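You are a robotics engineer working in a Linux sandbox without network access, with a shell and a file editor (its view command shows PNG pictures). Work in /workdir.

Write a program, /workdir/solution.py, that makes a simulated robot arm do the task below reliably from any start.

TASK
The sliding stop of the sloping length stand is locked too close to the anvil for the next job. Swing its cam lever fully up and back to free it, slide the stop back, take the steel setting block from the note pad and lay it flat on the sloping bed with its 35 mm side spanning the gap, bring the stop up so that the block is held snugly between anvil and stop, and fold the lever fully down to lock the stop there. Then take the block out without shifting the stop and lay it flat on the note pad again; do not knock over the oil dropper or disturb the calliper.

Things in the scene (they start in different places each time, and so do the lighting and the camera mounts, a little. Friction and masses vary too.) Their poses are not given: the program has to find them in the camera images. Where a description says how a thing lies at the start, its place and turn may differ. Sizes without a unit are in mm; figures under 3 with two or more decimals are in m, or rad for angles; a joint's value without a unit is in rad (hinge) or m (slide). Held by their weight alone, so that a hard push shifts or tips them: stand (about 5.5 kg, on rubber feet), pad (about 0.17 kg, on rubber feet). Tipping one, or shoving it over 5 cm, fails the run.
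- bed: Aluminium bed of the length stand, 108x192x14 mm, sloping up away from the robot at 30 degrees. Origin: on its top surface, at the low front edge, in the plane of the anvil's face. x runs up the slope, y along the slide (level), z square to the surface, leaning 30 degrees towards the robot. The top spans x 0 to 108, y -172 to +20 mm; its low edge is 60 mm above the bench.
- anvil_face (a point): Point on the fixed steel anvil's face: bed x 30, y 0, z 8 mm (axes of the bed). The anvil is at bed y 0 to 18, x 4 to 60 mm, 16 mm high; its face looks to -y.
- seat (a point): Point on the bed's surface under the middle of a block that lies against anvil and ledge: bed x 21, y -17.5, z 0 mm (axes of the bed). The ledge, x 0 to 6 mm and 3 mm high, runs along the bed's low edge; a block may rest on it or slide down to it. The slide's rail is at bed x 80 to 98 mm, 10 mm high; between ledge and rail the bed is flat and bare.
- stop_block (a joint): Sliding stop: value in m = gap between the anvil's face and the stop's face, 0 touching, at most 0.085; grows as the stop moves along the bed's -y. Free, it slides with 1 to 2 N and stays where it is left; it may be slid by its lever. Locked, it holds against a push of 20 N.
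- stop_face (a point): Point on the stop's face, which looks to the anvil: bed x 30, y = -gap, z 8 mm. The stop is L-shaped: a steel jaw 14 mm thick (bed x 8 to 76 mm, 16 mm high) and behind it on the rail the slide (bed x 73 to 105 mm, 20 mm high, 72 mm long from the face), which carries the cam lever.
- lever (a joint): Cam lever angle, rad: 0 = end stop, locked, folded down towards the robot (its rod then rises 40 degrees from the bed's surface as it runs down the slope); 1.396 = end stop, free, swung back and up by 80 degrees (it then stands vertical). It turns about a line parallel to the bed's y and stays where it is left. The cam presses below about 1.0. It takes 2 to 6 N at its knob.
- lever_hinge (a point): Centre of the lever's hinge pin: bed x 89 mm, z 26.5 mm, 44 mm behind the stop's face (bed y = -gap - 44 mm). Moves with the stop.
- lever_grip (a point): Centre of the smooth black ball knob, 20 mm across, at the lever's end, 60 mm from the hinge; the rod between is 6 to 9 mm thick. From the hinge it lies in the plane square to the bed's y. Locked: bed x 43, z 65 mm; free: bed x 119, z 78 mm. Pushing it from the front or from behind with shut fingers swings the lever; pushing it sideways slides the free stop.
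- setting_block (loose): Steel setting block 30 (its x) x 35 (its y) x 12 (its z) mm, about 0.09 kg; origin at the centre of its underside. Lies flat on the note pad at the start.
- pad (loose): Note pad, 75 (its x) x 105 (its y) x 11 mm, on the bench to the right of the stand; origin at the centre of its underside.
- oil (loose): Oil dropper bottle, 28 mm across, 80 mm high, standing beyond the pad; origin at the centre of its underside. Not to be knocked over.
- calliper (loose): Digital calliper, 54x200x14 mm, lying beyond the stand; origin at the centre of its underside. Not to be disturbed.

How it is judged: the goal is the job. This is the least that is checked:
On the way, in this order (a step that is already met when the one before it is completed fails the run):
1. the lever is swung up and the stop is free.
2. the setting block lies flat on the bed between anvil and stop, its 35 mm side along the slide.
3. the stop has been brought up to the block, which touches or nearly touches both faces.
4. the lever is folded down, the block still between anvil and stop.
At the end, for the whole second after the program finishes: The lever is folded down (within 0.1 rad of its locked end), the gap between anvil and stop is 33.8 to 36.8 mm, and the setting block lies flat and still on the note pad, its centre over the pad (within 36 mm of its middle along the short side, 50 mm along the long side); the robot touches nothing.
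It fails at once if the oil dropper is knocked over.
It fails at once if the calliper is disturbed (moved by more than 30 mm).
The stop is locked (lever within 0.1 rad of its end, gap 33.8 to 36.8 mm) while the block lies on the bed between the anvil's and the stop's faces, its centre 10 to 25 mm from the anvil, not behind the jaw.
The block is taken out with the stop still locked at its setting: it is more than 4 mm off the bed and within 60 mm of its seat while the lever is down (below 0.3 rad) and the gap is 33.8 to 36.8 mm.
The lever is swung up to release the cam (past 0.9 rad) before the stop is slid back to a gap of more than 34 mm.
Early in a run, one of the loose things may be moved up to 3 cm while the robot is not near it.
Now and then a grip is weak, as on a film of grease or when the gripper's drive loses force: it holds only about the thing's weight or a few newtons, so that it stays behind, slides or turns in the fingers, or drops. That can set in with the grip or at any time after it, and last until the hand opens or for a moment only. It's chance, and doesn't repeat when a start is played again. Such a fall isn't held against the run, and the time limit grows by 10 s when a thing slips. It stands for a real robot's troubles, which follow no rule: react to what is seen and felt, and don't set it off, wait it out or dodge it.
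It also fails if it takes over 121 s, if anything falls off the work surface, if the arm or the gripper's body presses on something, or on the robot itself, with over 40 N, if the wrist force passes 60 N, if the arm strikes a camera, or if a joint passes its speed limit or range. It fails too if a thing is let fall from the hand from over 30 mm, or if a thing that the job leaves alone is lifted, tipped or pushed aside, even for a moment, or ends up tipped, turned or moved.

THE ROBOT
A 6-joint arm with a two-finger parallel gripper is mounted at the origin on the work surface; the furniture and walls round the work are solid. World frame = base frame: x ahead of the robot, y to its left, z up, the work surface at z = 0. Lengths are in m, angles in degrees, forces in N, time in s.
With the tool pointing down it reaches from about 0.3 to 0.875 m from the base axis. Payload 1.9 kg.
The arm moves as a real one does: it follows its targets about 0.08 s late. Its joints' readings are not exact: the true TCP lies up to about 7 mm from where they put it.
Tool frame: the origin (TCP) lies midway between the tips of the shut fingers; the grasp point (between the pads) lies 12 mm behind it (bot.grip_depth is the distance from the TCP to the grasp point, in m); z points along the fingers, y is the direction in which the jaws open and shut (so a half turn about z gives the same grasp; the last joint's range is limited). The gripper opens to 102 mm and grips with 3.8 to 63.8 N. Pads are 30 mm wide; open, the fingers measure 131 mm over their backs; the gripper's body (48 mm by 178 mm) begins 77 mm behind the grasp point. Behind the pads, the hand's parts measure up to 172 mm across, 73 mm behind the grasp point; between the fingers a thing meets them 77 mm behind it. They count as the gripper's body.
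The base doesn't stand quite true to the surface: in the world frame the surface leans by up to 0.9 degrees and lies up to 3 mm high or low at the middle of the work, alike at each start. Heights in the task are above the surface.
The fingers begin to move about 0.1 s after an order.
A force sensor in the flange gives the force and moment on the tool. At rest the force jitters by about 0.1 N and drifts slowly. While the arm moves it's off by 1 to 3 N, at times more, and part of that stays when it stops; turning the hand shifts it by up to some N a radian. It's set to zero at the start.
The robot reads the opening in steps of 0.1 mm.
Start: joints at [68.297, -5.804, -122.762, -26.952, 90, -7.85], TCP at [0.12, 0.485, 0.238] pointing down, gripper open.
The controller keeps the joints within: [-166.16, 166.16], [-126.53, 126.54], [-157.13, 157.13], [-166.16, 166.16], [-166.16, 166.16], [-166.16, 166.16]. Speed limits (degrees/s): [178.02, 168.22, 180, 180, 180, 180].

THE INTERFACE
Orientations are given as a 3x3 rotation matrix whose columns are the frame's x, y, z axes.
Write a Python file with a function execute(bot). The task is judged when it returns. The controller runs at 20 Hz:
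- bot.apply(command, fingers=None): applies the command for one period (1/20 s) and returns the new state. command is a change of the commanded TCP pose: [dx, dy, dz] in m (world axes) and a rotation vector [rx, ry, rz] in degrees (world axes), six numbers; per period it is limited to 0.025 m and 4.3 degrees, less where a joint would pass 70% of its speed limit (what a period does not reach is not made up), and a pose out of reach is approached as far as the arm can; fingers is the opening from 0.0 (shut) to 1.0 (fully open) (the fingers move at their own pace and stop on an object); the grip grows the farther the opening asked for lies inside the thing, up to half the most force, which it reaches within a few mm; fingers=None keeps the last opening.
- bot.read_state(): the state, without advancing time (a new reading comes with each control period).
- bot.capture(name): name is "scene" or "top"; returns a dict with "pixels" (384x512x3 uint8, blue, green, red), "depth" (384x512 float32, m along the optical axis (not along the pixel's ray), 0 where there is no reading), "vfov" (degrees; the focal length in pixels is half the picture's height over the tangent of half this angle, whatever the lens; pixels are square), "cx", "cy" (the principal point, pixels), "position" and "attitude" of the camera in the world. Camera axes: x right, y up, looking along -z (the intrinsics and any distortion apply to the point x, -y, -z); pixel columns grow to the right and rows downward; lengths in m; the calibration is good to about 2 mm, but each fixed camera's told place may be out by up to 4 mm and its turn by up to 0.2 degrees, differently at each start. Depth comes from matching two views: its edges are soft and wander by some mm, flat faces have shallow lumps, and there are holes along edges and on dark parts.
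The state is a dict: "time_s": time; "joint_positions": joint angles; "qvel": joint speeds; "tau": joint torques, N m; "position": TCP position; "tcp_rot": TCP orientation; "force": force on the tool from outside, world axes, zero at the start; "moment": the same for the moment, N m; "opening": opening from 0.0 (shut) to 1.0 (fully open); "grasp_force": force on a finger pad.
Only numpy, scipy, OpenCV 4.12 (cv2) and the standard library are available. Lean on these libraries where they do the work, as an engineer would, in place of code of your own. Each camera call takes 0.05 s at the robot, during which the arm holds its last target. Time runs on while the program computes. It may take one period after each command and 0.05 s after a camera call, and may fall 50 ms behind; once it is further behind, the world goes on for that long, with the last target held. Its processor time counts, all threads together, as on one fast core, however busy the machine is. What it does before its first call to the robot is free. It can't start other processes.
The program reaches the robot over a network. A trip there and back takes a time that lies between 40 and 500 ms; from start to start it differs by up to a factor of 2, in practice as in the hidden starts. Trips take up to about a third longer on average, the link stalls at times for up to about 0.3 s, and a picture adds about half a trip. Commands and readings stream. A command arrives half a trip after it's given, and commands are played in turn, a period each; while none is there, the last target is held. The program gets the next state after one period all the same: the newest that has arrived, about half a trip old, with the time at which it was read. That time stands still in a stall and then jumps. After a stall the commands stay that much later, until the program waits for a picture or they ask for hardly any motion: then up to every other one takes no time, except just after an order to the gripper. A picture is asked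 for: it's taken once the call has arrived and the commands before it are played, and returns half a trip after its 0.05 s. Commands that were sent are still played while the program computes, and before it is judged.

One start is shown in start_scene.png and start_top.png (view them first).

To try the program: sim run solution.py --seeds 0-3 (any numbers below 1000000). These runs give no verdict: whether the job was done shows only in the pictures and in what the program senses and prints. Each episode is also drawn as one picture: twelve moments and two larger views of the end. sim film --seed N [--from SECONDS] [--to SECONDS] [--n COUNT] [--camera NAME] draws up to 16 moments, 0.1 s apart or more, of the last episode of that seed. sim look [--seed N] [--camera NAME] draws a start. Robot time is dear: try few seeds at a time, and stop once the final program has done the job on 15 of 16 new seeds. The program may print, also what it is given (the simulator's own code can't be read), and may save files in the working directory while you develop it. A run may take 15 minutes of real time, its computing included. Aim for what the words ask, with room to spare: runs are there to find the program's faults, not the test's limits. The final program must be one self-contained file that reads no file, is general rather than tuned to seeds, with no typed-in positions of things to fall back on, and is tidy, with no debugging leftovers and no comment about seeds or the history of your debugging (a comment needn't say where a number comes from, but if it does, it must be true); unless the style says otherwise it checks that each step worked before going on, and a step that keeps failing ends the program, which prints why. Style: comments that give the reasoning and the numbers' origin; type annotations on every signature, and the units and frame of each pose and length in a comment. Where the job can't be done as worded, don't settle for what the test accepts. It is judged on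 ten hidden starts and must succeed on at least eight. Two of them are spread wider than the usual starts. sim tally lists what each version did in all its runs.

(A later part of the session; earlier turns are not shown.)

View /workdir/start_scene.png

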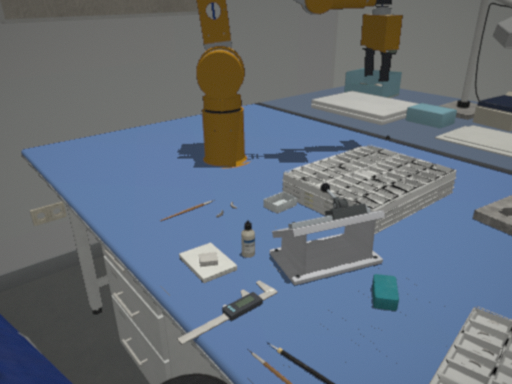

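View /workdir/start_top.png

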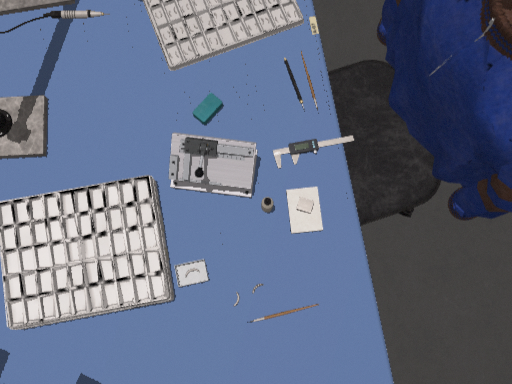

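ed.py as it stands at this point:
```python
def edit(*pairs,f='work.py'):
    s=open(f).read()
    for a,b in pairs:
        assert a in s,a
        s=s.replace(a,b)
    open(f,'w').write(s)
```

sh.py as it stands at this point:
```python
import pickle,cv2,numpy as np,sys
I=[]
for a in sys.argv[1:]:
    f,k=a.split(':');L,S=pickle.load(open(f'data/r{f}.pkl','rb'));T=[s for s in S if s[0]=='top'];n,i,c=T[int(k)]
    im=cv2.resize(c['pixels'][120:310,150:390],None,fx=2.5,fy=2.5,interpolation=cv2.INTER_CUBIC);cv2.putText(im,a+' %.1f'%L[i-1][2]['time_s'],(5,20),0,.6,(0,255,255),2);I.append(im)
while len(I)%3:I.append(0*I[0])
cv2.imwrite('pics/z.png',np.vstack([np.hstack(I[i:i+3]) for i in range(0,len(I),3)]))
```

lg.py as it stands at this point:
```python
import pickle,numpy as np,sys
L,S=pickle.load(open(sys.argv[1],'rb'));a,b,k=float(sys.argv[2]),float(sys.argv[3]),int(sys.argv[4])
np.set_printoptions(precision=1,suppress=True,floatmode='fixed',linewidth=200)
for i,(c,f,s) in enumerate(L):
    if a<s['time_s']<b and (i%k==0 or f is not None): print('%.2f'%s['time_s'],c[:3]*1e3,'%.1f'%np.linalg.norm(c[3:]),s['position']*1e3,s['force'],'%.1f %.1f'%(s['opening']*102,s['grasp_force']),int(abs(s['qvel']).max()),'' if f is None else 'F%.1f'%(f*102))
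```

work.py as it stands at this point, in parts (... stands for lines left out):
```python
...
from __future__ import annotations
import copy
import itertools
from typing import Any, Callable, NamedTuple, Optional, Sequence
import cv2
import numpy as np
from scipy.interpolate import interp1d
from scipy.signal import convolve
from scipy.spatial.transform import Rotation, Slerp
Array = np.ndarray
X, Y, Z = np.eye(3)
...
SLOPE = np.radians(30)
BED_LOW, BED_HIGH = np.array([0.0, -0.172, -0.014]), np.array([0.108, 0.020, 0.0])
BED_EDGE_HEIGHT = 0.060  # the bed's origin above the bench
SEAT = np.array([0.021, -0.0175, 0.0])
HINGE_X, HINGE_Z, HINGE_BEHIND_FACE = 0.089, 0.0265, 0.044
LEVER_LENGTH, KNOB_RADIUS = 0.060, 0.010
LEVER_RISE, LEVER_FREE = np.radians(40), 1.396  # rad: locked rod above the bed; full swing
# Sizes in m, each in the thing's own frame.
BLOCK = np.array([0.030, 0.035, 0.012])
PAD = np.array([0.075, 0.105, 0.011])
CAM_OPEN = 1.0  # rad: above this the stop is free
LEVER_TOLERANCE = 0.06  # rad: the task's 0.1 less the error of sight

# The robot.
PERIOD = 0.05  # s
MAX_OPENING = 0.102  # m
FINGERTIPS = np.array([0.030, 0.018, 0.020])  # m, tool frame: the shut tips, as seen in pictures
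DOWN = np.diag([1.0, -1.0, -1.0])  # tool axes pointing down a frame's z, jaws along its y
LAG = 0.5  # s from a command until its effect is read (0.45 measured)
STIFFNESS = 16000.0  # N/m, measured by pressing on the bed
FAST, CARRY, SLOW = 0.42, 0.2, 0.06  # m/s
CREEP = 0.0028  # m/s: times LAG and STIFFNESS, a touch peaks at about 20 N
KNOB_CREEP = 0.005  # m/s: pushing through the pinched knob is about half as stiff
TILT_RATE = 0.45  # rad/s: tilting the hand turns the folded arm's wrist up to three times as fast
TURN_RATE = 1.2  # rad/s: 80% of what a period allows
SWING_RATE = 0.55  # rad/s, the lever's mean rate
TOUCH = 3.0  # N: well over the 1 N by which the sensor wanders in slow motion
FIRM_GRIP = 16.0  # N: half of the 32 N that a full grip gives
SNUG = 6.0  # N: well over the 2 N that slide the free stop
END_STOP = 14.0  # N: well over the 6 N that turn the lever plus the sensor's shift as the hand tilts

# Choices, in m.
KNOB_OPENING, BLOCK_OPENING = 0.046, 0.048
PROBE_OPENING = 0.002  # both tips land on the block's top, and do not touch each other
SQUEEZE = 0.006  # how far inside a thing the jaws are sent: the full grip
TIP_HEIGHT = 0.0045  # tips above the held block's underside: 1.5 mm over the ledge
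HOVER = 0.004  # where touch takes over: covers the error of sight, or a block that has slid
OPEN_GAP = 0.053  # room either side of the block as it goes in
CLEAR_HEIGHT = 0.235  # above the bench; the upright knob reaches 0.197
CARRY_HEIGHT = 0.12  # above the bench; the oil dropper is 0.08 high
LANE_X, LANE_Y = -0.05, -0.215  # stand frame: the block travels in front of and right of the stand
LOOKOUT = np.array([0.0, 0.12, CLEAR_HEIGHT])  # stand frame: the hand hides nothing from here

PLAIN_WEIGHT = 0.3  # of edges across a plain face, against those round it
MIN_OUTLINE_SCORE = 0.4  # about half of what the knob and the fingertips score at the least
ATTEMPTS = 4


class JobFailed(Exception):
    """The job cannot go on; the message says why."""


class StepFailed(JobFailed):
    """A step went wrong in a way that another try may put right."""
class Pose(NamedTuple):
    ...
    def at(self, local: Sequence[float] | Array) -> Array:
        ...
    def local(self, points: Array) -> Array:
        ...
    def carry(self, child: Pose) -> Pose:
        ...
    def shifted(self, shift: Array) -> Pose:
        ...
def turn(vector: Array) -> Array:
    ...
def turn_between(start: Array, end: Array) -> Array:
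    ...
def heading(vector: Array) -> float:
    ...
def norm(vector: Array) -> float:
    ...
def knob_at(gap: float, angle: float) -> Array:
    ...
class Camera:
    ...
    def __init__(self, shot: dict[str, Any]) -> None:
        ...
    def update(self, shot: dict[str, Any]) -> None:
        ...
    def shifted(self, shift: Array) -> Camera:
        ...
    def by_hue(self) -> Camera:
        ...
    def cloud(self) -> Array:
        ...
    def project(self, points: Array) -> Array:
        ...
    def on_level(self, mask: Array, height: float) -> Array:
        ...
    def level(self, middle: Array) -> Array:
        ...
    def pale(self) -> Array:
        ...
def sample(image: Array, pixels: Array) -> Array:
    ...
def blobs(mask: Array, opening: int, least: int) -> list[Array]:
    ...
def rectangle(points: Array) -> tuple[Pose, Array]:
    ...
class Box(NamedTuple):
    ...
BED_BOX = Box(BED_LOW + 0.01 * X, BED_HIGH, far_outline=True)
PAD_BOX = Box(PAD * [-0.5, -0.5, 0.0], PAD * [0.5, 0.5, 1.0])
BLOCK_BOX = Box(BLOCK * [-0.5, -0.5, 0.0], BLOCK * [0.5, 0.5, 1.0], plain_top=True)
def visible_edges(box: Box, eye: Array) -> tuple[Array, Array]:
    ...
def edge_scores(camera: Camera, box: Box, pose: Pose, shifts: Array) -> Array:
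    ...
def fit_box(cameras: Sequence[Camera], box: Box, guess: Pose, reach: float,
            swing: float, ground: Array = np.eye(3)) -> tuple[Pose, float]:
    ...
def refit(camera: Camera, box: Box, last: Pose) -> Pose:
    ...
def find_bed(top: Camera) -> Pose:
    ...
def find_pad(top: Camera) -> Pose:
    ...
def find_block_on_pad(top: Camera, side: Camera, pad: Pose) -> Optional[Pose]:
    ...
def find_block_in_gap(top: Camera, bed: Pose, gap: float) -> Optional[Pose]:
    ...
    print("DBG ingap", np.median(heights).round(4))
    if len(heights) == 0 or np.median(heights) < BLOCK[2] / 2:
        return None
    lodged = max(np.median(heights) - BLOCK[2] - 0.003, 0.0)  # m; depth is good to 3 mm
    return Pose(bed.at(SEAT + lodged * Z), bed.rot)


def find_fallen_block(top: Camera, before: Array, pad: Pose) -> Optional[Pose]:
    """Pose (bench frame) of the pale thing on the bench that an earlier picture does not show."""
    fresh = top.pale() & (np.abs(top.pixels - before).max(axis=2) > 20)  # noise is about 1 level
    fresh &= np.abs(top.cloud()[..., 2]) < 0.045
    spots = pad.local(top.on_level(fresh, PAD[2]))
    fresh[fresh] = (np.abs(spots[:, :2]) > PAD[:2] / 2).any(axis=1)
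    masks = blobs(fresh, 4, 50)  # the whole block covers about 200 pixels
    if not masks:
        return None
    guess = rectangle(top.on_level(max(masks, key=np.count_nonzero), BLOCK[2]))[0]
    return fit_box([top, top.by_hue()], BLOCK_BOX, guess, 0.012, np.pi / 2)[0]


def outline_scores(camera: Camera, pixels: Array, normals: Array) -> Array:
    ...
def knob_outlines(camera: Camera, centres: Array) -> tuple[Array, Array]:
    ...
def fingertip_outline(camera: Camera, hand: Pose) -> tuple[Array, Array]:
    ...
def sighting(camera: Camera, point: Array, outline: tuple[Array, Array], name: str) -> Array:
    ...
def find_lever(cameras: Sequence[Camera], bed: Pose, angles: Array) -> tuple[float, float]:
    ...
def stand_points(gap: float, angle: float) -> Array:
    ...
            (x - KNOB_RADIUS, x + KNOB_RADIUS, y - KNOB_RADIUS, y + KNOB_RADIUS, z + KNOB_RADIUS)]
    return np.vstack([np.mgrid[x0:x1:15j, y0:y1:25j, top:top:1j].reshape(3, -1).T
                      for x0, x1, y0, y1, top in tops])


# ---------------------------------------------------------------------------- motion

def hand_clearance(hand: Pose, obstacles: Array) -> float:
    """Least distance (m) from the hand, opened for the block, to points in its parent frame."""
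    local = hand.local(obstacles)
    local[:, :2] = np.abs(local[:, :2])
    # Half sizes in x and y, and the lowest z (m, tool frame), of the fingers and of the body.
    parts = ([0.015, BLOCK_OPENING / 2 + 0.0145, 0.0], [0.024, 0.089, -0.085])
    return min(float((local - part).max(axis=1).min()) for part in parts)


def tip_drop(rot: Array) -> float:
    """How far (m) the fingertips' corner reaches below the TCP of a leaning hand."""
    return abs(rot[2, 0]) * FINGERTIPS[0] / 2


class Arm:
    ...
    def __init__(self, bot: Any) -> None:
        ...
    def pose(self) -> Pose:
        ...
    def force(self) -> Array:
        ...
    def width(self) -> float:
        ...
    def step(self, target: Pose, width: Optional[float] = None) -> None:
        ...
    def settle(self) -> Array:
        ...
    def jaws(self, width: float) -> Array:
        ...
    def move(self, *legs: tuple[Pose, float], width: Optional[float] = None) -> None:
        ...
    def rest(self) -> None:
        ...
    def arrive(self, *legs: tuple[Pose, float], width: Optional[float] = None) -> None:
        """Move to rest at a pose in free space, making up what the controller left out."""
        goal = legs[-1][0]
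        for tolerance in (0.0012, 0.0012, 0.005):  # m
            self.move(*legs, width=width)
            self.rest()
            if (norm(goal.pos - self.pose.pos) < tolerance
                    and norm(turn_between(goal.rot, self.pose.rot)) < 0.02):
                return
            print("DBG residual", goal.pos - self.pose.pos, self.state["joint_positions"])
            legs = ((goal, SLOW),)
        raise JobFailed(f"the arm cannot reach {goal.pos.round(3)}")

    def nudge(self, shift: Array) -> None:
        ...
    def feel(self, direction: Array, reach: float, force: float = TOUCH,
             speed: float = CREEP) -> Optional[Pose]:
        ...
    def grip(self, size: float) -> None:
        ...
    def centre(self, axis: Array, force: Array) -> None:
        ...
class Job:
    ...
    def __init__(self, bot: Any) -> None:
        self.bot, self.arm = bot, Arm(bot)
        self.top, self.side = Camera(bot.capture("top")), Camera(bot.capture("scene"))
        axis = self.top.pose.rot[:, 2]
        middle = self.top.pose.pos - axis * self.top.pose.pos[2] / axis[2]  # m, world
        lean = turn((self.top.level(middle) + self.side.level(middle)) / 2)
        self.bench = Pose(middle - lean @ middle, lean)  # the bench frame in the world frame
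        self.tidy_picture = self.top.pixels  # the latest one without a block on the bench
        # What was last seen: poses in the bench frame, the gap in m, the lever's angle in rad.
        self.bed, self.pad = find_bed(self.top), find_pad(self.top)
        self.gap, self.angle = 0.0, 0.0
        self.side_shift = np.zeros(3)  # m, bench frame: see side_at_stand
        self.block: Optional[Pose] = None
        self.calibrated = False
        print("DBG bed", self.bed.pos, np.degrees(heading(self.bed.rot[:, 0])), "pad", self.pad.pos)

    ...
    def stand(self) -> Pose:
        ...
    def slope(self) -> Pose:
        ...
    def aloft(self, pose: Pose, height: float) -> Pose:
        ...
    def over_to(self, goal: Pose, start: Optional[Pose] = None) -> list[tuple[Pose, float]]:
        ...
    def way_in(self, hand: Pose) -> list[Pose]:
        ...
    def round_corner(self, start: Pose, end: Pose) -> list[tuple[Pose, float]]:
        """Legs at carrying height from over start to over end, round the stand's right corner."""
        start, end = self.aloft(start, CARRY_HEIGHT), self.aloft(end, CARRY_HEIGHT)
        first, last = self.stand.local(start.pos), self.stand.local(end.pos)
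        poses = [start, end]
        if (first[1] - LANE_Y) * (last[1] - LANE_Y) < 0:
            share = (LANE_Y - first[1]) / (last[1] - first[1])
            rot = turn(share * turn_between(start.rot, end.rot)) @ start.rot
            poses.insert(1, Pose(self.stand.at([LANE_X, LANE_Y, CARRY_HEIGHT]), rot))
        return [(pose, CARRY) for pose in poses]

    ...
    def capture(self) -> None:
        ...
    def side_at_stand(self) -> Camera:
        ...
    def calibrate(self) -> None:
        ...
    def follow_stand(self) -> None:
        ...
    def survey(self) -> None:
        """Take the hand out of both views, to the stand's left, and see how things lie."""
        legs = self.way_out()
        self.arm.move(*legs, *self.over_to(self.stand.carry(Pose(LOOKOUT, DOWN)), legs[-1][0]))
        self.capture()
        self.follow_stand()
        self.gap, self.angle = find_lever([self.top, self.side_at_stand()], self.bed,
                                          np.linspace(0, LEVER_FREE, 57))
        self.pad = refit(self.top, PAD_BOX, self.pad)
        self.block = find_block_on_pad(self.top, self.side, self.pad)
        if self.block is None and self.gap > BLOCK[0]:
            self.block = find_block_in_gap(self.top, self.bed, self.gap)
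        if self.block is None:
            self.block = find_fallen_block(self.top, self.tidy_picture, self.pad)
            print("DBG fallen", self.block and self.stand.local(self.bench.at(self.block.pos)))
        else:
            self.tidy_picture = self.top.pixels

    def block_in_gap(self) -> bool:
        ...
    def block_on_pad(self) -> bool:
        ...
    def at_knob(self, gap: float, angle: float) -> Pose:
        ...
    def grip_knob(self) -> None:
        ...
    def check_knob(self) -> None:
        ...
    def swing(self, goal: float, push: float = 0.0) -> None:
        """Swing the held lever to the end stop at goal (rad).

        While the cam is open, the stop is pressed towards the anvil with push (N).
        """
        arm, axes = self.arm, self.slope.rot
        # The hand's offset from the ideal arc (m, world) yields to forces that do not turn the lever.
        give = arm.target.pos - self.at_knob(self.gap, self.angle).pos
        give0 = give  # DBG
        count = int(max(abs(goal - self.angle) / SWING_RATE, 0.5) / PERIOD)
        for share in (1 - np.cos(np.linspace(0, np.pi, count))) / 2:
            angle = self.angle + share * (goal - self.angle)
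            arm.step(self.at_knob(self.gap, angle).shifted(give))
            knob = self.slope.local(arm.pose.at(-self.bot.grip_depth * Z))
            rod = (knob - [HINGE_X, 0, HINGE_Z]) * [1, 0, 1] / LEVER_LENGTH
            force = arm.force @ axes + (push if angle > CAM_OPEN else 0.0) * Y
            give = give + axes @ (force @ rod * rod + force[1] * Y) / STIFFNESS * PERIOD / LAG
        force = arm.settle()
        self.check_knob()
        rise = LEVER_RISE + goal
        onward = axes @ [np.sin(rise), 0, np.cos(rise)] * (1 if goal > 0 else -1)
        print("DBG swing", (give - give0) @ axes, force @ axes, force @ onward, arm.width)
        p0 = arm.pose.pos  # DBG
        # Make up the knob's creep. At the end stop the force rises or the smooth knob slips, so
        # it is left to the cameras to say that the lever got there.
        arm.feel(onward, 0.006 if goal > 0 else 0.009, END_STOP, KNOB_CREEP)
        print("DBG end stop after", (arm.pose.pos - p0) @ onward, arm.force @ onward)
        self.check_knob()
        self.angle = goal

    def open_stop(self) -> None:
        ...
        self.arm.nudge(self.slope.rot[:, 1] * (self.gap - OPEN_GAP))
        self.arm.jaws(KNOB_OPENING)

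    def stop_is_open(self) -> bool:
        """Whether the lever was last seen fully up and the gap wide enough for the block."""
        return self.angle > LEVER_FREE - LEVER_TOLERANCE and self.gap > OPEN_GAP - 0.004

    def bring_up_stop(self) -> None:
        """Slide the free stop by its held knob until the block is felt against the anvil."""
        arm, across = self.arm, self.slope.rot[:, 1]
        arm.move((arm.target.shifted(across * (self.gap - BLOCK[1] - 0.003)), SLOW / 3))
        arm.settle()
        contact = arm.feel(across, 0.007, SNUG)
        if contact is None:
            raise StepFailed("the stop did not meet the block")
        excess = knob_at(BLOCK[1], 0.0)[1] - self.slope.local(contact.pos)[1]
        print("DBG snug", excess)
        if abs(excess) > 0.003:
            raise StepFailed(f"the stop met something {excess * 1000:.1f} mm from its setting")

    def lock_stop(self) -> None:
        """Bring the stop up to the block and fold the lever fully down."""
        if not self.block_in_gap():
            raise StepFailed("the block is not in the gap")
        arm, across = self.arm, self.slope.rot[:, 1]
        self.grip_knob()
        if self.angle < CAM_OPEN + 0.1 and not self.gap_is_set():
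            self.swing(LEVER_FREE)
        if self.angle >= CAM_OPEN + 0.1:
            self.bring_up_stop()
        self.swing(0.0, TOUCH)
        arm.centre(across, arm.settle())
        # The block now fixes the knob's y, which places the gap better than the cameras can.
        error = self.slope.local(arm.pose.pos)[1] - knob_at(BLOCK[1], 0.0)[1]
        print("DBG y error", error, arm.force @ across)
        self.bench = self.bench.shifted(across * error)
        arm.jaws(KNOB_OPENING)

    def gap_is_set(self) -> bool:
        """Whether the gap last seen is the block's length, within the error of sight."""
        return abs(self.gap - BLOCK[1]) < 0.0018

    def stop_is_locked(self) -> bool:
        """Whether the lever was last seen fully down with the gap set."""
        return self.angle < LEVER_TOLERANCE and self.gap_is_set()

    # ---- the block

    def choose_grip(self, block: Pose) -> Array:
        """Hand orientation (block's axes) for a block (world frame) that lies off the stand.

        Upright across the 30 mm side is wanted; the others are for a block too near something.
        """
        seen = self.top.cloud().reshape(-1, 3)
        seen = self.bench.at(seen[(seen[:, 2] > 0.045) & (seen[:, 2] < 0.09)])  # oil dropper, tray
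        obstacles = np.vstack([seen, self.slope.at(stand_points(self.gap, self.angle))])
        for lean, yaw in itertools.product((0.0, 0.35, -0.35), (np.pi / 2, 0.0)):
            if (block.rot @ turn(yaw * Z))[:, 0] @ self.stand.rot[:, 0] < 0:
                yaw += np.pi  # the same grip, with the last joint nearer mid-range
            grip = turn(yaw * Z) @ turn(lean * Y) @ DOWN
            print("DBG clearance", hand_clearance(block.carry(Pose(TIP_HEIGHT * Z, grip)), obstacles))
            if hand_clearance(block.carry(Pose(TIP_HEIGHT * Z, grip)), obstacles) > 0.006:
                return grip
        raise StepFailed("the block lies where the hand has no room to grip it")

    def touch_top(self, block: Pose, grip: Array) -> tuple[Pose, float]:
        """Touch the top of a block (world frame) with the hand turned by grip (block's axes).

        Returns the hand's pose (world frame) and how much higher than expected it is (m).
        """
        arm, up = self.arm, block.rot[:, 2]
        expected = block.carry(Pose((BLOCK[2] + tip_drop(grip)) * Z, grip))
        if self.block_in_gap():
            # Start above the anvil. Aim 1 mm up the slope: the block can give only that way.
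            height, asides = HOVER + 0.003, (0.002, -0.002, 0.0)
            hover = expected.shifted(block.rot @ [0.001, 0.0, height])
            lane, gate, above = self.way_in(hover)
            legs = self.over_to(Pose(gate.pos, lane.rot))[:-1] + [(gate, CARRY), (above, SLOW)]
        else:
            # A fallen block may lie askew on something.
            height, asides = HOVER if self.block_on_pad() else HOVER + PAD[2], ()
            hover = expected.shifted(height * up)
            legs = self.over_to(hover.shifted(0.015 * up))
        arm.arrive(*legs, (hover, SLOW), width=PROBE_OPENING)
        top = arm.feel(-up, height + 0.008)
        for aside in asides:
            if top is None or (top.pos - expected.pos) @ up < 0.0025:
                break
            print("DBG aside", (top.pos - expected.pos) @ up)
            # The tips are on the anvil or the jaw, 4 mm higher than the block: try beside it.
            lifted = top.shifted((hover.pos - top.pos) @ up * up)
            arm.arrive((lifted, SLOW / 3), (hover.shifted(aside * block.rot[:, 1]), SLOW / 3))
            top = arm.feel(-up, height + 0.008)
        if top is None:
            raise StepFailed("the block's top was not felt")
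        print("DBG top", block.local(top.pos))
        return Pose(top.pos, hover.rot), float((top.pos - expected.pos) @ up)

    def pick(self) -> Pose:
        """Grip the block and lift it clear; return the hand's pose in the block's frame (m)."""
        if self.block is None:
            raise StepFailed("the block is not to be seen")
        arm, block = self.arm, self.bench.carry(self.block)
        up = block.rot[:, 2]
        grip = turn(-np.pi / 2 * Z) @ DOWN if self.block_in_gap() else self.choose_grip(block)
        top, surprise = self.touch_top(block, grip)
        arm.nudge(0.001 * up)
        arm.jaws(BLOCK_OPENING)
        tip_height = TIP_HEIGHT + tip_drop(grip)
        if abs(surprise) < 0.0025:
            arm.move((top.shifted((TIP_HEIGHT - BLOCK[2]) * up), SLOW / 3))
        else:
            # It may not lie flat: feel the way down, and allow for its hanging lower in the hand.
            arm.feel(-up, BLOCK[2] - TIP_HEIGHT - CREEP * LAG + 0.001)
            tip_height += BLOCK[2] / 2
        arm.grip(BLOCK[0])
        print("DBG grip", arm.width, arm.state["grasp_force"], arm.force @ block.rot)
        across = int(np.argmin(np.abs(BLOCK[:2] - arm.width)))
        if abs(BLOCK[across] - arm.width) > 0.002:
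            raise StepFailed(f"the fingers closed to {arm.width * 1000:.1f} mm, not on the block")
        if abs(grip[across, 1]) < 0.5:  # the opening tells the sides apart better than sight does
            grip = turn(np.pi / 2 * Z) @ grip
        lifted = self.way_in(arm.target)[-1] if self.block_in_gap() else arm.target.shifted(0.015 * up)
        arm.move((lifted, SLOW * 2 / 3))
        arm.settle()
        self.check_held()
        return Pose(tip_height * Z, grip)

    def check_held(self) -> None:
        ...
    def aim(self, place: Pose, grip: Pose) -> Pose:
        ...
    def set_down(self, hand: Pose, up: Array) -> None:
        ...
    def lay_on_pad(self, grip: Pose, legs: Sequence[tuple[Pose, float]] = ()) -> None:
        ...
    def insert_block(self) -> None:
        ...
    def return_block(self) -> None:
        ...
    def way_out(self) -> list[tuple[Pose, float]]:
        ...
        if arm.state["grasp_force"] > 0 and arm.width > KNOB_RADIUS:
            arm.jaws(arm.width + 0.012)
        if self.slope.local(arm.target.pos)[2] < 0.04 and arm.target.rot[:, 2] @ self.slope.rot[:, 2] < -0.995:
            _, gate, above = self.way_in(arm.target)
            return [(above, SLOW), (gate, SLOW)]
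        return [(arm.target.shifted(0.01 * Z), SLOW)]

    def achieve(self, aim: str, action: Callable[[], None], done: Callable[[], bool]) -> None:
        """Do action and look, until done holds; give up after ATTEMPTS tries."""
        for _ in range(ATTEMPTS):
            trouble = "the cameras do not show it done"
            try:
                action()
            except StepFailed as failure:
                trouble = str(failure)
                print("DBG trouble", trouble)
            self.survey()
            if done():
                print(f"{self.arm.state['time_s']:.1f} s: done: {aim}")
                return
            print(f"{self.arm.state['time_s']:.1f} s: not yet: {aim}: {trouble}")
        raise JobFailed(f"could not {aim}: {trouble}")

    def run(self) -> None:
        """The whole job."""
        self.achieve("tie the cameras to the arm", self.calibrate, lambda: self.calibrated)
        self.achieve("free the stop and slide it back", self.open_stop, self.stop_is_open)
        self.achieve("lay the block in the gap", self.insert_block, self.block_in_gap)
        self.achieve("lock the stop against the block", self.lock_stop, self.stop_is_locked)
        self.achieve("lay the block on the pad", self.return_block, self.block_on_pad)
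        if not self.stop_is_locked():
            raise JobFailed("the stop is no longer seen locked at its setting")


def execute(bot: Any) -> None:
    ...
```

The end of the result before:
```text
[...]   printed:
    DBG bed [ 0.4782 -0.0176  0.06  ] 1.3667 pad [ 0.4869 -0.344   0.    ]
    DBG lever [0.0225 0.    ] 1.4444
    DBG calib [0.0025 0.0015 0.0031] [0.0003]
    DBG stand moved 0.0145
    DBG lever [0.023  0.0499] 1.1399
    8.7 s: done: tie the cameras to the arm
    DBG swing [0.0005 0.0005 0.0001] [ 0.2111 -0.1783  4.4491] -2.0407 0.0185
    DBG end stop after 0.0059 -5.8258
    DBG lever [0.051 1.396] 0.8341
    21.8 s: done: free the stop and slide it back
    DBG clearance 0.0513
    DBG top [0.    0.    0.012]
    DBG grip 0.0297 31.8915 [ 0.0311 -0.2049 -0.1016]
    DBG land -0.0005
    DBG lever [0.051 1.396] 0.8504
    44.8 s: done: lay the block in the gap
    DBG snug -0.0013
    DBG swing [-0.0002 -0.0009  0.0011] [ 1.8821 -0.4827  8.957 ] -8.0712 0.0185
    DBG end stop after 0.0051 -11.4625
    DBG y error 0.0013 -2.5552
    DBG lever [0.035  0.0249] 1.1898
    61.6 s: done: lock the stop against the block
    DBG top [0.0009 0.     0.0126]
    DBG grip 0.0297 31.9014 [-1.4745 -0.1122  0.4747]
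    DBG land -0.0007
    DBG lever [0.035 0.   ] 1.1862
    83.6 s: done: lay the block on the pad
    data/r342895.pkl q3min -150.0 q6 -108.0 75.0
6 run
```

```bash
cd /workdir; python3 - <<'E'
from ed import edit
s=open('work.py').read()
def between(a,b): i=s.index(a);return s[i:s.index(b,i)]
edit(
(between("    def bring_up_stop","    def stop_is_locked"),'''    def bring_up_stop(self) -> None:
        """Slide the free stop by its held knob until the block is felt against the anvil."""
        arm, across = self.arm, self.slope.rot[:, 1]
        self.snug_at = None
        arm.move((arm.target.shifted(across * (self.gap - BLOCK[1] - GAP_SIGHT)), SLOW / 3))
        arm.settle()
        contact = arm.feel(across, 2 * GAP_SIGHT + 0.002, SNUG, KNOB_CREEP)
        if contact is None:
            raise StepFailed("the stop did not meet the block")
        excess = knob_at(BLOCK[1], 0.0)[1] - self.slope.local(contact.pos)[1]
        print("DBG snug", excess)
        if abs(excess) > GAP_SIGHT:
            raise StepFailed(f"the stop met something {excess * 1000:.1f} mm from its setting")
        self.snug_at = contact.pos

    def lock_stop(self) -> None:
        """Bring the stop up to the block and fold the lever fully down."""
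        if not self.block_in_gap():
            raise StepFailed("the block is not in the gap")
        arm, across = self.arm, self.slope.rot[:, 1]
        self.grip_knob()
        if self.angle > CAM_OPEN or not self.gap_is_set():
            if self.angle < CAM_OPEN + 0.15:  # an earlier try left the cam pressing, or nearly
                self.swing(LEVER_FREE)
            self.bring_up_stop()
        self.swing(0.0, TOUCH)
        arm.centre(across, arm.settle())
        locked_at = arm.pose.pos
        arm.jaws(KNOB_OPENING)
        print("DBG drift", (self.snug_at - locked_at) @ across)
        if (self.snug_at - locked_at) @ across > 0.0016:  # m; the task allows 1.8 mm of play
            self.snug_at = None
            raise StepFailed("the stop backed off the block as it was locked")
        # The block now fixes the knob's y, which places the gap better than the cameras can.
        error = self.slope.local(locked_at)[1] - knob_at(BLOCK[1], 0.0)[1]
        self.bench = self.bench.shifted(across * error)

    def gap_is_set(self) -> bool:
        """Whether the stop was felt against the block and is still seen there."""
        return self.snug_at is not None and abs(self.gap - BLOCK[1]) < GAP_SIGHT

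'''),
("        self.calibrated = False\n","        self.calibrated = False\n        self.snug_at: Optional[Array] = None  # m, world: the TCP when the stop met the block\n"),
("OPEN_GAP = 0.053","GAP_SIGHT = 0.004  # twice the largest error seen in the cameras' reading of the gap\nOPEN_GAP = 0.053"),
("OPEN_GAP - 0.004","OPEN_GAP - 0.005"),
("LEVER_TOLERANCE = 0.06  # rad: the task's 0.1 less the error of sight","LEVER_TOLERANCE = 0.08  # rad: the task allows 0.1; a lever at its locked end is seen at up to 0.05"),
("0.006 if goal > 0 else 0.009","0.008"),
("(0.0012, 0.0012, 0.005)","(0.002, 0.002, 0.005)"),
)
E
cat > inj.py <<'E'

# development only: open the fingers once the block has been carried a given distance
_ap=Rec.apply
def ap(s,c,f=None):
    st=s.log[-1][2] if s.log else None
    held=st is not None and st['grasp_force']>20 and .028<st['opening']*.102<.032
    s.n=getattr(s,'n',0);s.d=getattr(s,'d',0)
    if held and not getattr(s,'h',0): s.n+=1;s.d=0
    s.h=held
    if held:
        s.d+=norm(c[:3])
        if s.n==INJ[0] and s.d>INJ[1] and not hasattr(s,'k'): s.k=8;f=.34;print('INJECT',st['time_s'])
    if getattr(s,'k',0):
        s.k-=1
        if s.k==0:f=.235
    return _ap(s,c,f)
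Rec.apply=ap
E
cat > show.sh <<'E'
grep -v -E "DBG (sight|stand moved 0.000|stand moved 0.0$|knob|swing|lever|bed|calib)" o.txt | sed -E 's/([0-9]\.[0-9]{4})[0-9]+/\1/g'
E
(cat work.py devtail.py inj.py; echo "INJ=(2,0.04)") > dev.py; sim run dev.py --seeds 8 > o.txt
(cat work.py devtail.py inj.py; echo "INJ=(1,0.2)") > dev.py; sim run dev.py --seeds 9 >> o.txt; sh show.sh
```

```text
seed 8: ran (104.27 s, 1.99 s of it while the program computed)
  peaks (forces smoothed over 0.04 s; joint_speed as a share of its limit): {'wrist_N': 29.67, 'joint_speed': 0.44}
  printed:
    DBG stand moved 0.0156
    DBG rise 0.0103
    8.8 s: done: tie the cameras to the arm
    DBG end stop after 0.0071 -11.9264
    DBG rise 0.0105
    22.6 s: done: free the stop and slide it back
    DBG clearance 0.0440
    DBG top [-0.0002  0.      0.0117]
    DBG grip 0.0297 31.8998 [-0.1171 -0.1318 -0.5675]
    DBG land -0.0005
    DBG rise 0.0012
    DBG ingap 0.0112
    45.6 s: done: lay the block in the gap
    DBG snug -0.0005
    DBG end stop after 0.0052 -10.8025
    DBG drift 0.0005
    DBG rise 0.0025
    DBG ingap 0.014
    64.8 s: done: lock the stop against the block
    DBG top [ 0.0009 -0.0001  0.0126]
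    DBG grip 0.0297 31.8949 [ 0.0452 -0.0649 -0.0769]
    INJECT 77.1583
    DBG trouble the block slipped from the fingers
    DBG rise 0.0021
    DBG ingap 0.0003
    DBG fallen [-0.1017 -0.0189 -0.    ]
    83.6 s: not yet: lay the block on the pad: the block slipped from the fingers
    DBG clearance -0.0044
    DBG clearance 0.0028
    DBG clearance -0.0097
    DBG clearance 0.0141
    DBG top [ 0.0001 -0.0004  0.0279]
    DBG grip 0.0240 0.0 [-0.1895 -0.1128  0.402 ]
    DBG trouble the fingers closed to 24.0 mm, not on the block
    DBG rise 0.0021
    DBG ingap 0.0038
    DBG fallen [-0.1011 -0.0193 -0.    ]
    97.1 s: not yet: lay the block on the pad: the fingers closed to 24.0 mm, not on the block
    DBG clearance -0.0146
    DBG clearance 0.0030
    DBG clearance -0.0075
    DBG clearance 0.0046
    DBG clearance 0.0001
    DBG clearance -0.0122
    DBG trouble the block lies where the hand has no room to grip it
    DBG rise 0.0018
    DBG ingap 0.0015
    DBG fallen [-0.1011 -0.0193 -0.    ]
    99.3 s: not yet: lay the block on the pad: the block lies where the hand has no room to grip it
    DBG clearance -0.0131
    DBG clearance 0.0055
    DBG clearance 0.0010
    DBG clearance 0.0046
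    DBG clearance -0.0089
    DBG clearance -0.0129
    DBG trouble the block lies where the hand has no room to grip it
    DBG rise 0.0027
    DBG ingap 0.0029
    DBG fallen [-0.1011 -0.0193 -0.    ]
    101.6 s: not yet: lay the block on the pad: the block lies where the hand has no room to grip it
    Stopped: could not lay the block on the pad: the block lies where the hand has no room to grip it
    data/r315714.pkl q3min -137.0 q6 -15.0 88.0
seed 8 drawn, picture: /workdir/pics/film_27_8.png
1 run
seed 9: stopped at 53.19 s: the force at the wrist passed 60 N (53.19 s, 0.84 s of it while the program computed)
  peaks (forces smoothed over 0.04 s; joint_speed as a share of its limit): {'wrist_N': 60.5, 'joint_speed': 0.57}
  printed:
    DBG stand moved 0.0186
    DBG rise 0.0104
    8.7 s: done: tie the cameras to the arm
    DBG end stop after 0.0058 -12.4446
    DBG rise 0.0094
    22.6 s: done: free the stop and slide it back
    DBG clearance 0.0608
    DBG top [-0.     0.     0.012]
    DBG grip 0.0297 31.7849 [-0.2004  0.6592 -0.3698]
    INJECT 34.7167
    DBG trouble the block slipped from the fingers
    DBG rise 0.0018
    DBG ingap 0.0026
    DBG fallen [-0.0255 -0.1896  0.    ]
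    40.9 s: not yet: lay the block in the gap: the block slipped from the fingers
    DBG clearance -0.0089
    DBG clearance 0.0145
    DBG top [-0.0002 -0.0004  0.0118]
    data/r313179.pkl q3min -141.0 q6 -74.0 76.0
seed 9 drawn, picture: /workdir/pics/film_28_9.png
1 run
```

```bash
cd /workdir; python3 sh.py 315714:6 315714:7 315714:8 313179:3 313179:5; python3 lg.py data/r313179.pkl 50 54 5
```

View /workdir/pics/z.png

```text
50.03 [-0.0 -0.0 -0.1] 0.0 [ 503.7 -188.4   11.3] [-1.5 -1.3  0.0] 2.0 0.0 0 
50.28 [-0.0 -0.0 -0.1] 0.0 [ 503.7 -188.4   10.6] [-1.1 -1.4  0.2] 2.0 0.0 0 
50.48 [-0.0 -0.0 -0.1] 0.0 [ 503.7 -188.4   10.1] [-1.2 -1.4  0.2] 2.0 0.0 0 
50.77 [-0.0 -0.0 -0.1] 0.0 [ 503.7 -188.4    9.2] [-1.1 -0.9 -0.1] 2.0 0.0 0 
51.02 [-0.0 -0.0 -0.1] 0.0 [ 504.1 -188.7    9.0] [-2.0 -0.6  4.0] 2.0 2.2 0 
51.26 [0.0 0.0 0.2] 0.0 [ 504.7 -188.9    9.0] [-3.0 -0.4  8.0] 2.0 4.4 0 
51.37 [0.0 0.0 0.0] 0.0 [ 505.0 -189.1    9.0] [-3.2 -0.4  9.7] 2.0 5.3 0 F48.0
51.53 [0.0 0.0 0.0] 0.0 [ 505.0 -189.1    9.0] [-0.5 -1.5  1.9] 2.0 1.4 2 
51.78 [0.0 0.0 0.0] 0.0 [ 503.9 -188.5    9.1] [-1.3 -1.3 -0.3] 2.0 0.0 0 
52.01 [0.0 0.0 0.0] 0.0 [ 504.0 -188.6    9.3] [-0.9 -1.5  0.4] 45.2 0.3 0 
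52.27 [ 0.0 -0.0 -0.1] 0.0 [ 503.9 -188.5    9.3] [-0.7 -2.0  1.0] 47.9 0.7 0 
52.49 [ 0.0 -0.0 -1.0] 0.0 [ 503.8 -188.5    9.3] [-0.7 -1.8  1.7] 47.9 1.0 0 
52.78 [ 0.0 -0.0 -0.5] 0.0 [ 503.9 -188.5    9.2] [-3.4 -0.2 13.1] 47.9 6.7 2 
52.92 [0.0 0.0 0.0] 0.0 [ 505.9 -189.5    9.3] [-6.9  2.1 31.7] 48.1 16.1 4 F24.0
52.99 [0.0 0.0 0.0] 0.0 [ 507.5 -190.2    9.4] [-8.3  2.8 41.1] 48.1 21.0 4
```

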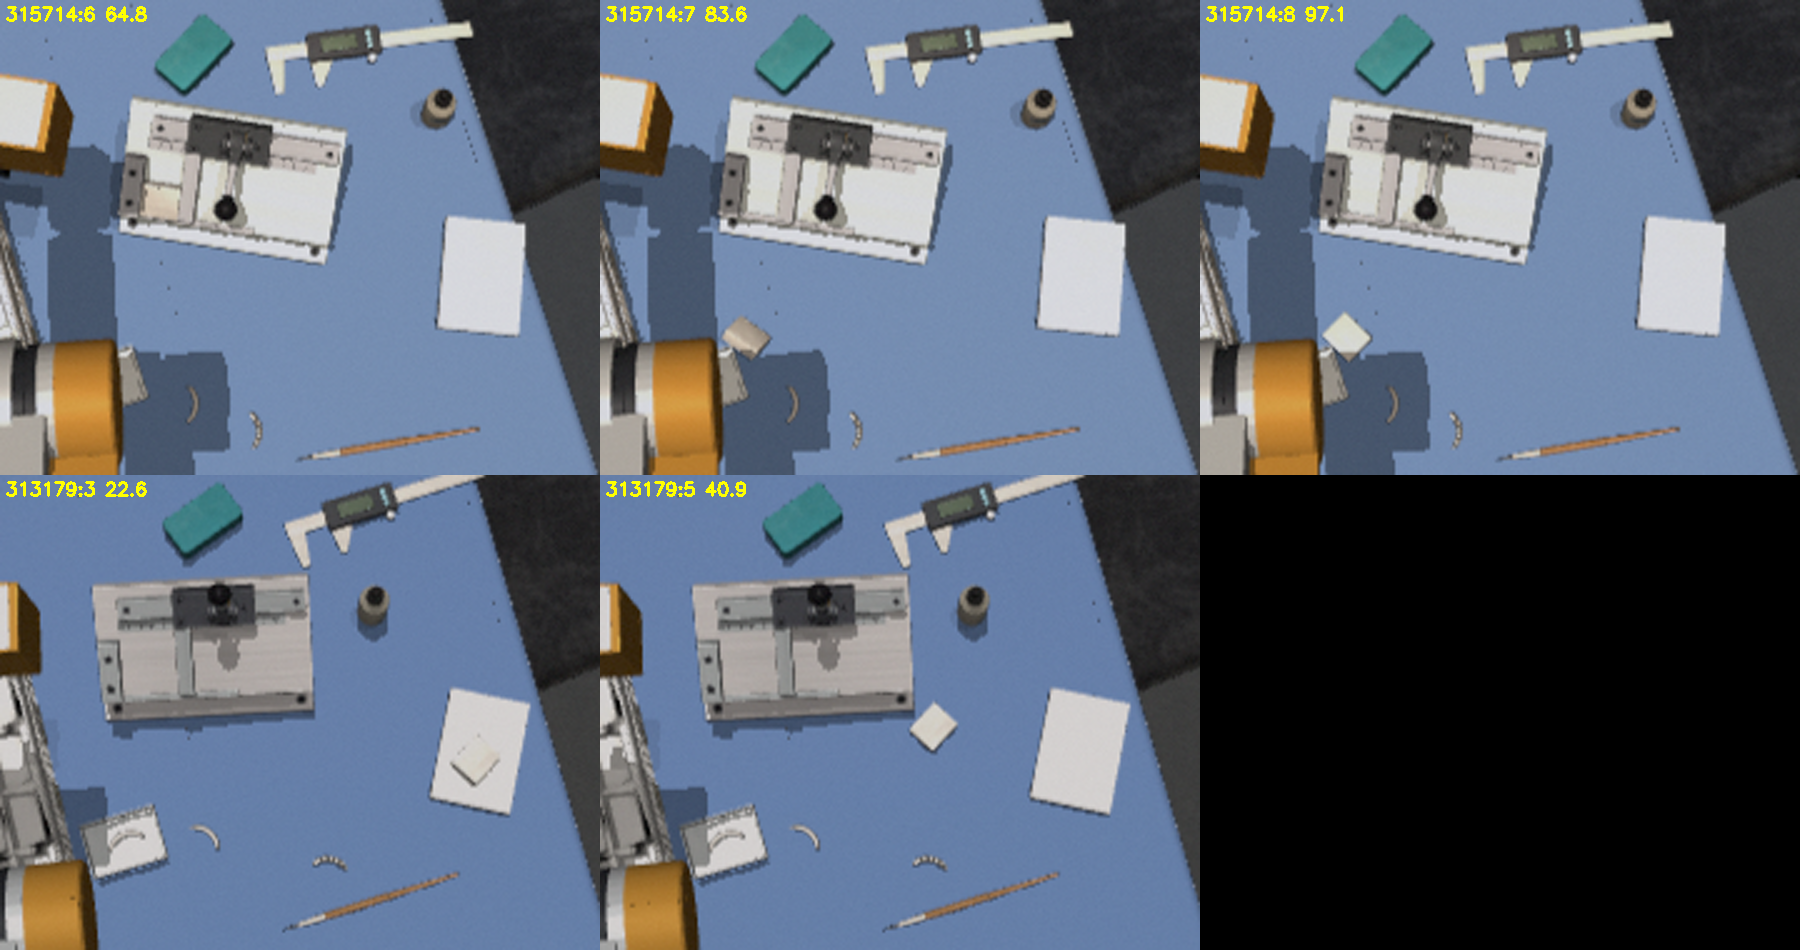

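```bash
cd /workdir; python3 - <<'E'
from ed import edit
s=open('work.py').read()
def between(a,b): i=s.index(a);return s[i:s.index(b,i)]
edit(
(between("def hand_clearance","def tip_drop"),'''def hand_clearance(hand: Pose, opening: float, obstacles: Array) -> float:
    """Least distance (m) from a hand with an opening (m) to points (m) in its parent frame."""
    local = hand.local(obstacles)
    local[:, :2] = np.abs(local[:, :2])
    # Half sizes in x and y, and the foremost z (m, tool frame), of the tips, fingers and body.
    parts = ([0.015, opening / 2 + 0.009, 0.0], [0.015, opening / 2 + 0.0145, -0.02],
             [0.024, 0.089, -0.085])
    return min(float((local - part).max(axis=1).min(initial=1.0)) for part in parts)


'''),
(between("    def choose_grip","    def touch_top"),'''    def tall_things(self) -> Array:
        """Points (m, world frame) on the stand, the oil dropper and other tall things."""
        cloud = self.top.cloud()
        # Soft depth edges put false points round the arm, so its surroundings are left out.
        arm = cv2.dilate((cloud[..., 2] > CLEAR_HEIGHT).astype(np.uint8), np.ones((21, 21))) > 0
        seen = cloud[(cloud[..., 2] > 0.045) & (cloud[..., 2] < 0.09) & ~arm]
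        return np.vstack([self.bench.at(seen), self.slope.at(stand_points(self.gap, self.angle))])

    def low_things(self) -> Array:
        """Points (m, world frame) on what lies flat beside a fallen block: base plate, pad, tins."""
        if self.block_on_pad():
            return np.empty((0, 3))
        low = self.tidy.pale() & (np.abs(self.tidy.cloud()[..., 2]) < 0.045)
        return self.bench.at(self.tidy.on_level(low, BLOCK[2]))

    def choose_grip(self, block: Pose) -> tuple[Array, float]:
        """Hand orientation (block's axes) and opening (m) for a block (world frame).

        Upright across the 30 mm side is wanted; the others are for a block too near something.
        """
        if self.block_in_gap():
            return turn(-np.pi / 2 * Z) @ DOWN, BLOCK_OPENING
        tall, low, options = self.tall_things(), self.low_things(), []
        for lean, side in itertools.product((0.0, 0.35, -0.35), (0, 1)):  # rad; the block's axis
            yaw = np.pi / 2 * (1 - side)
            if (block.rot @ turn(yaw * Z))[:, 0] @ self.stand.rot[:, 0] < 0:
                yaw += np.pi  # the same grip, with the last joint nearer mid-range
            grip = turn(yaw * Z) @ turn(lean * Y) @ DOWN
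            opening = BLOCK_OPENING if self.block_on_pad() else BLOCK[side] + 0.010
            hand = block.carry(Pose((TIP_HEIGHT + tip_drop(grip)) * Z, grip))
            print("DBG clearance", hand_clearance(hand, opening, tall), hand_clearance(hand, opening, low))
            if hand_clearance(hand, opening, tall) > 0.005:
                room = hand_clearance(hand, opening, low)
                if room > 0.001:
                    return grip, opening
                options.append((room, grip, opening))
        if not options:
            raise StepFailed("the block lies where the hand has no room to grip it")
        return max(options, key=lambda option: option[0])[1:]  # the tips will feel their way

'''),
('''            # A fallen block may lie askew on something.
            height, asides = HOVER if self.block_on_pad() else HOVER + PAD[2], ()
''','''            # A fallen block may lean on whatever lies within its half diagonal.
            leans = (np.linalg.norm((self.low_things() - block.pos)[:, :2], axis=1) < 0.023).any()
            height, asides = HOVER + (BLOCK[2] if leans else 0.0), ()
'''),
("        grip = turn(-np.pi / 2 * Z) @ DOWN if self.block_in_gap() else self.choose_grip(block)\n","        grip, opening = self.choose_grip(block)\n"),
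(between("        arm.jaws(BLOCK_OPENING)","        arm.grip(BLOCK[0])"),'''        arm.jaws(opening)
        depth, flat = BLOCK[2] - TIP_HEIGHT, abs(surprise) < 0.0025
        if flat and (self.block_in_gap() or self.block_on_pad()):
            arm.move((top.shifted(-depth * up), SLOW / 3))
        else:
            arm.feel(-up, depth + (arm.target.pos - top.pos) @ up - CREEP * LAG)
        # A block that did not lie flat may hang lower in the hand.
        tip_height = TIP_HEIGHT + tip_drop(grip) + (0.0 if flat else BLOCK[2] / 2)
'''),
("before: Array, pad","before: Camera, pad"),("top.pixels - before)","top.pixels - before.pixels)"),
("self.tidy_picture = self.top.pixels  # the latest one without a block on the bench","self.tidy = copy.copy(self.top)  # the latest top view without a block on the bench"),
("self.tidy_picture = self.top.pixels","self.tidy = copy.copy(self.top)"),("self.tidy_picture","self.tidy"),
('''    guess = rectangle(top.on_level(max(masks, key=np.count_nonzero), BLOCK[2]))[0]
''','''    guess, sides = rectangle(top.on_level(max(masks, key=np.count_nonzero), BLOCK[2]))
    if sides[0] < 1.25 * BLOCK[2]:
        raise JobFailed("the block has fallen and stands on its edge or is half hidden")
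'''),
("LOOKOUT = np.array([0.0, 0.12,","LOOKOUT = np.array([0.0, 0.15,"),
("-0.05, -0.215","-0.055, -0.235"),
('''        if (first[1] - LANE_Y) * (last[1] - LANE_Y) < 0:
            share = (LANE_Y - first[1]) / (last[1] - first[1])
            rot = turn(share * turn_between(start.rot, end.rot)) @ start.rot
''','''        if (first[1] - BED_LOW[1]) * (last[1] - BED_LOW[1]) < 0:
            rot = turn(turn_between(start.rot, end.rot) / 2) @ start.rot
'''),
(between("    def achieve(","    def run("),'''    def achieve(self, aim: str, action: Callable[[], None], done: Callable[[], bool],
                look_until: float = np.inf) -> None:
        """Do action and look, until done holds; give up after ATTEMPTS tries.

        Later than look_until (s), an action that passed its own checks by touch is not looked at.
        """
        for _ in range(ATTEMPTS):
            trouble = "the cameras do not show it done"
            try:
                action()
                if self.arm.state["time_s"] > look_until:
                    self.arm.move((self.arm.target.shifted(0.04 * Z), CARRY / 2))
                    print(f"Done, by touch alone as time is short: {aim}")
                    return
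            except StepFailed as failure:
                trouble = str(failure)
                print("DBG trouble", trouble)
            self.survey()
            if done():
                print(f"{self.arm.state['time_s']:.1f} s: done: {aim}")
                return
            print(f"{self.arm.state['time_s']:.1f} s: not yet: {aim}: {trouble}")
        raise JobFailed(f"could not {aim}: {trouble}")

'''),
("self.return_block, self.block_on_pad)","self.return_block, self.block_on_pad, LAST_LOOK)"),
("ATTEMPTS = 4\n","ATTEMPTS = 4\nLAST_LOOK = 115.0  # s: a look takes up to 5 s of the 121 allowed\n"),
)
E
(cat work.py devtail.py inj.py; echo "INJ=(2,0.04)") > dev.py; sim run dev.py --seeds 8 > o.txt
(cat work.py devtail.py inj.py; echo "INJ=(1,0.2)") > dev.py; sim run dev.py --seeds 9 >> o.txt
(cat work.py devtail.py inj.py; echo "INJ=(2,0.018)") > dev.py; sim run dev.py --seeds 10 >> o.txt; sh show.sh | grep -v -E "rise|end stop"
```

```text
seed 8: ran (88.8 s, 1.12 s of it while the program computed)
  peaks (forces smoothed over 0.04 s; joint_speed as a share of its limit): {'wrist_N': 24.24, 'joint_speed': 0.44}
  printed:
    DBG stand moved 0.0153
    8.9 s: done: tie the cameras to the arm
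    22.8 s: done: free the stop and slide it back
    DBG clearance 0.0448 1.0
    DBG top [-0.      0.      0.0119]
    DBG grip 0.0297 31.8771 [-0.2197 -0.487  -0.3233]
    DBG land -0.0004
    DBG ingap 0.0147
    46.0 s: done: lay the block in the gap
    DBG snug -0.0006
    DBG drift 0.0006
    DBG ingap 0.0149
    65.4 s: done: lock the stop against the block
    DBG top [ 0.0009 -0.0001  0.0126]
    DBG grip 0.0297 31.8967 [-0.2849 -0.5865 -0.0259]
    DBG land 0.0022
    86.1 s: done: lay the block on the pad
    data/r315714.pkl q3min -137.0 q6 -15.0 88.0
seed 8 drawn, picture: /workdir/pics/film_29_8.png
1 run
seed 9: ran (119.81 s, 1.71 s of it while the program computed)
  peaks (forces smoothed over 0.04 s; joint_speed as a share of its limit): {'wrist_N': 22.19, 'joint_speed': 0.55}
  printed:
    DBG stand moved 0.0186
    8.8 s: done: tie the cameras to the arm
    22.7 s: done: free the stop and slide it back
    DBG clearance 0.0607 1.0
    DBG top [-0.      0.0001  0.0121]
    DBG grip 0.0297 31.8958 [-0.2654  0.3481 -1.1985]
    INJECT 35.2417
    DBG trouble the block slipped from the fingers
    DBG ingap 0.0035
    DBG fallen [-0.032  -0.2053 -0.    ]
    41.4 s: not yet: lay the block in the gap: the block slipped from the fingers
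    DBG clearance -0.0014 0.0137
    DBG clearance 0.0195 0.0129
    DBG top [-0.     -0.0003  0.012 ]
    DBG grip 0.0240 1.3652 [-0.1263  0.8807  2.673 ]
    DBG trouble the fingers closed to 24.0 mm, not on the block
    DBG ingap 0.004
    DBG fallen [-0.0362 -0.1974 -0.    ]
    53.3 s: not yet: lay the block in the gap: the fingers closed to 24.0 mm, not on the block
    DBG clearance 0.0086 0.0133
    DBG top [0.     0.0001 0.012 ]
    DBG grip 0.0297 31.8583 [ 1.1371 -1.4074 -0.7421]
    DBG land 0.0002
    DBG ingap 0.0148
    78.5 s: done: lay the block in the gap
    DBG snug -0.0010
    DBG drift 0.0002
    DBG ingap 0.0144
    94.7 s: done: lock the stop against the block
    DBG top [0.0009 0.     0.0128]
    DBG grip 0.0297 31.8970 [-0.5115  0.1124  1.0136]
    DBG land -0.0006
    117.0 s: done: lay the block on the pad
    data/r313179.pkl q3min -141.0 q6 -121.0 78.0
seed 9 drawn, picture: /workdir/pics/film_30_9.png
1 run
seed 10: stopped at 90.21 s: the force at the wrist passed 60 N (90.21 s, 1.42 s of it while the program computed)
  peaks (forces smoothed over 0.04 s; joint_speed as a share of its limit): {'wrist_N': 61.41, 'joint_speed': 0.74}
  printed:
    DBG stand moved 0.0198
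    8.6 s: done: tie the cameras to the arm
    21.8 s: done: free the stop and slide it back
    DBG clearance 0.0311 1.0
    DBG top [0.0001 0.0001 0.013 ]
    DBG grip 0.0297 31.8294 [ 0.1849  0.1106 -0.2145]
    DBG land 0.0008
    DBG ingap 0.0083
    43.0 s: done: lay the block in the gap
    DBG snug -0.0004
    DBG drift 0.0004
    DBG ingap 0.0114
    61.4 s: done: lock the stop against the block
    DBG top [0.0009 0.0001 0.0135]
    DBG grip 0.0297 31.8982 [-0.9086 -0.0887 -0.4982]
    INJECT 71.7083
    DBG trouble the block slipped from the fingers
    DBG ingap -0.0053
    DBG fallen [-0.039  -0.0431  0.    ]
    76.4 s: not yet: lay the block on the pad: the block slipped from the fingers
    DBG clearance -0.0102 6.4422e-05
    DBG clearance -0.0002 0.0111
    DBG clearance -0.0239 -0.0003
    DBG clearance -0.0162 0.0088
    DBG clearance -0.0113 0.0010
    DBG clearance 0.0309 0.0103
    DBG top [0.0001 0.     0.0185]
    DBG grip 0.0240 1.6481 [ 0.1792 -0.8929  3.0398]
    DBG trouble the fingers closed to 24.0 mm, not on the block
    DBG ingap -0.0029
    DBG fallen [-0.0436 -0.0315  0.    ]
    86.7 s: not yet: lay the block on the pad: the fingers closed to 24.0 mm, not on the block
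    DBG clearance -0.0090 0.0035
    DBG clearance 0.0116 0.0124
    data/r329357.pkl q3min -153.0 q6 -126.0 74.0
seed 10 drawn, picture: /workdir/pics/film_31_10.png
1 run
```

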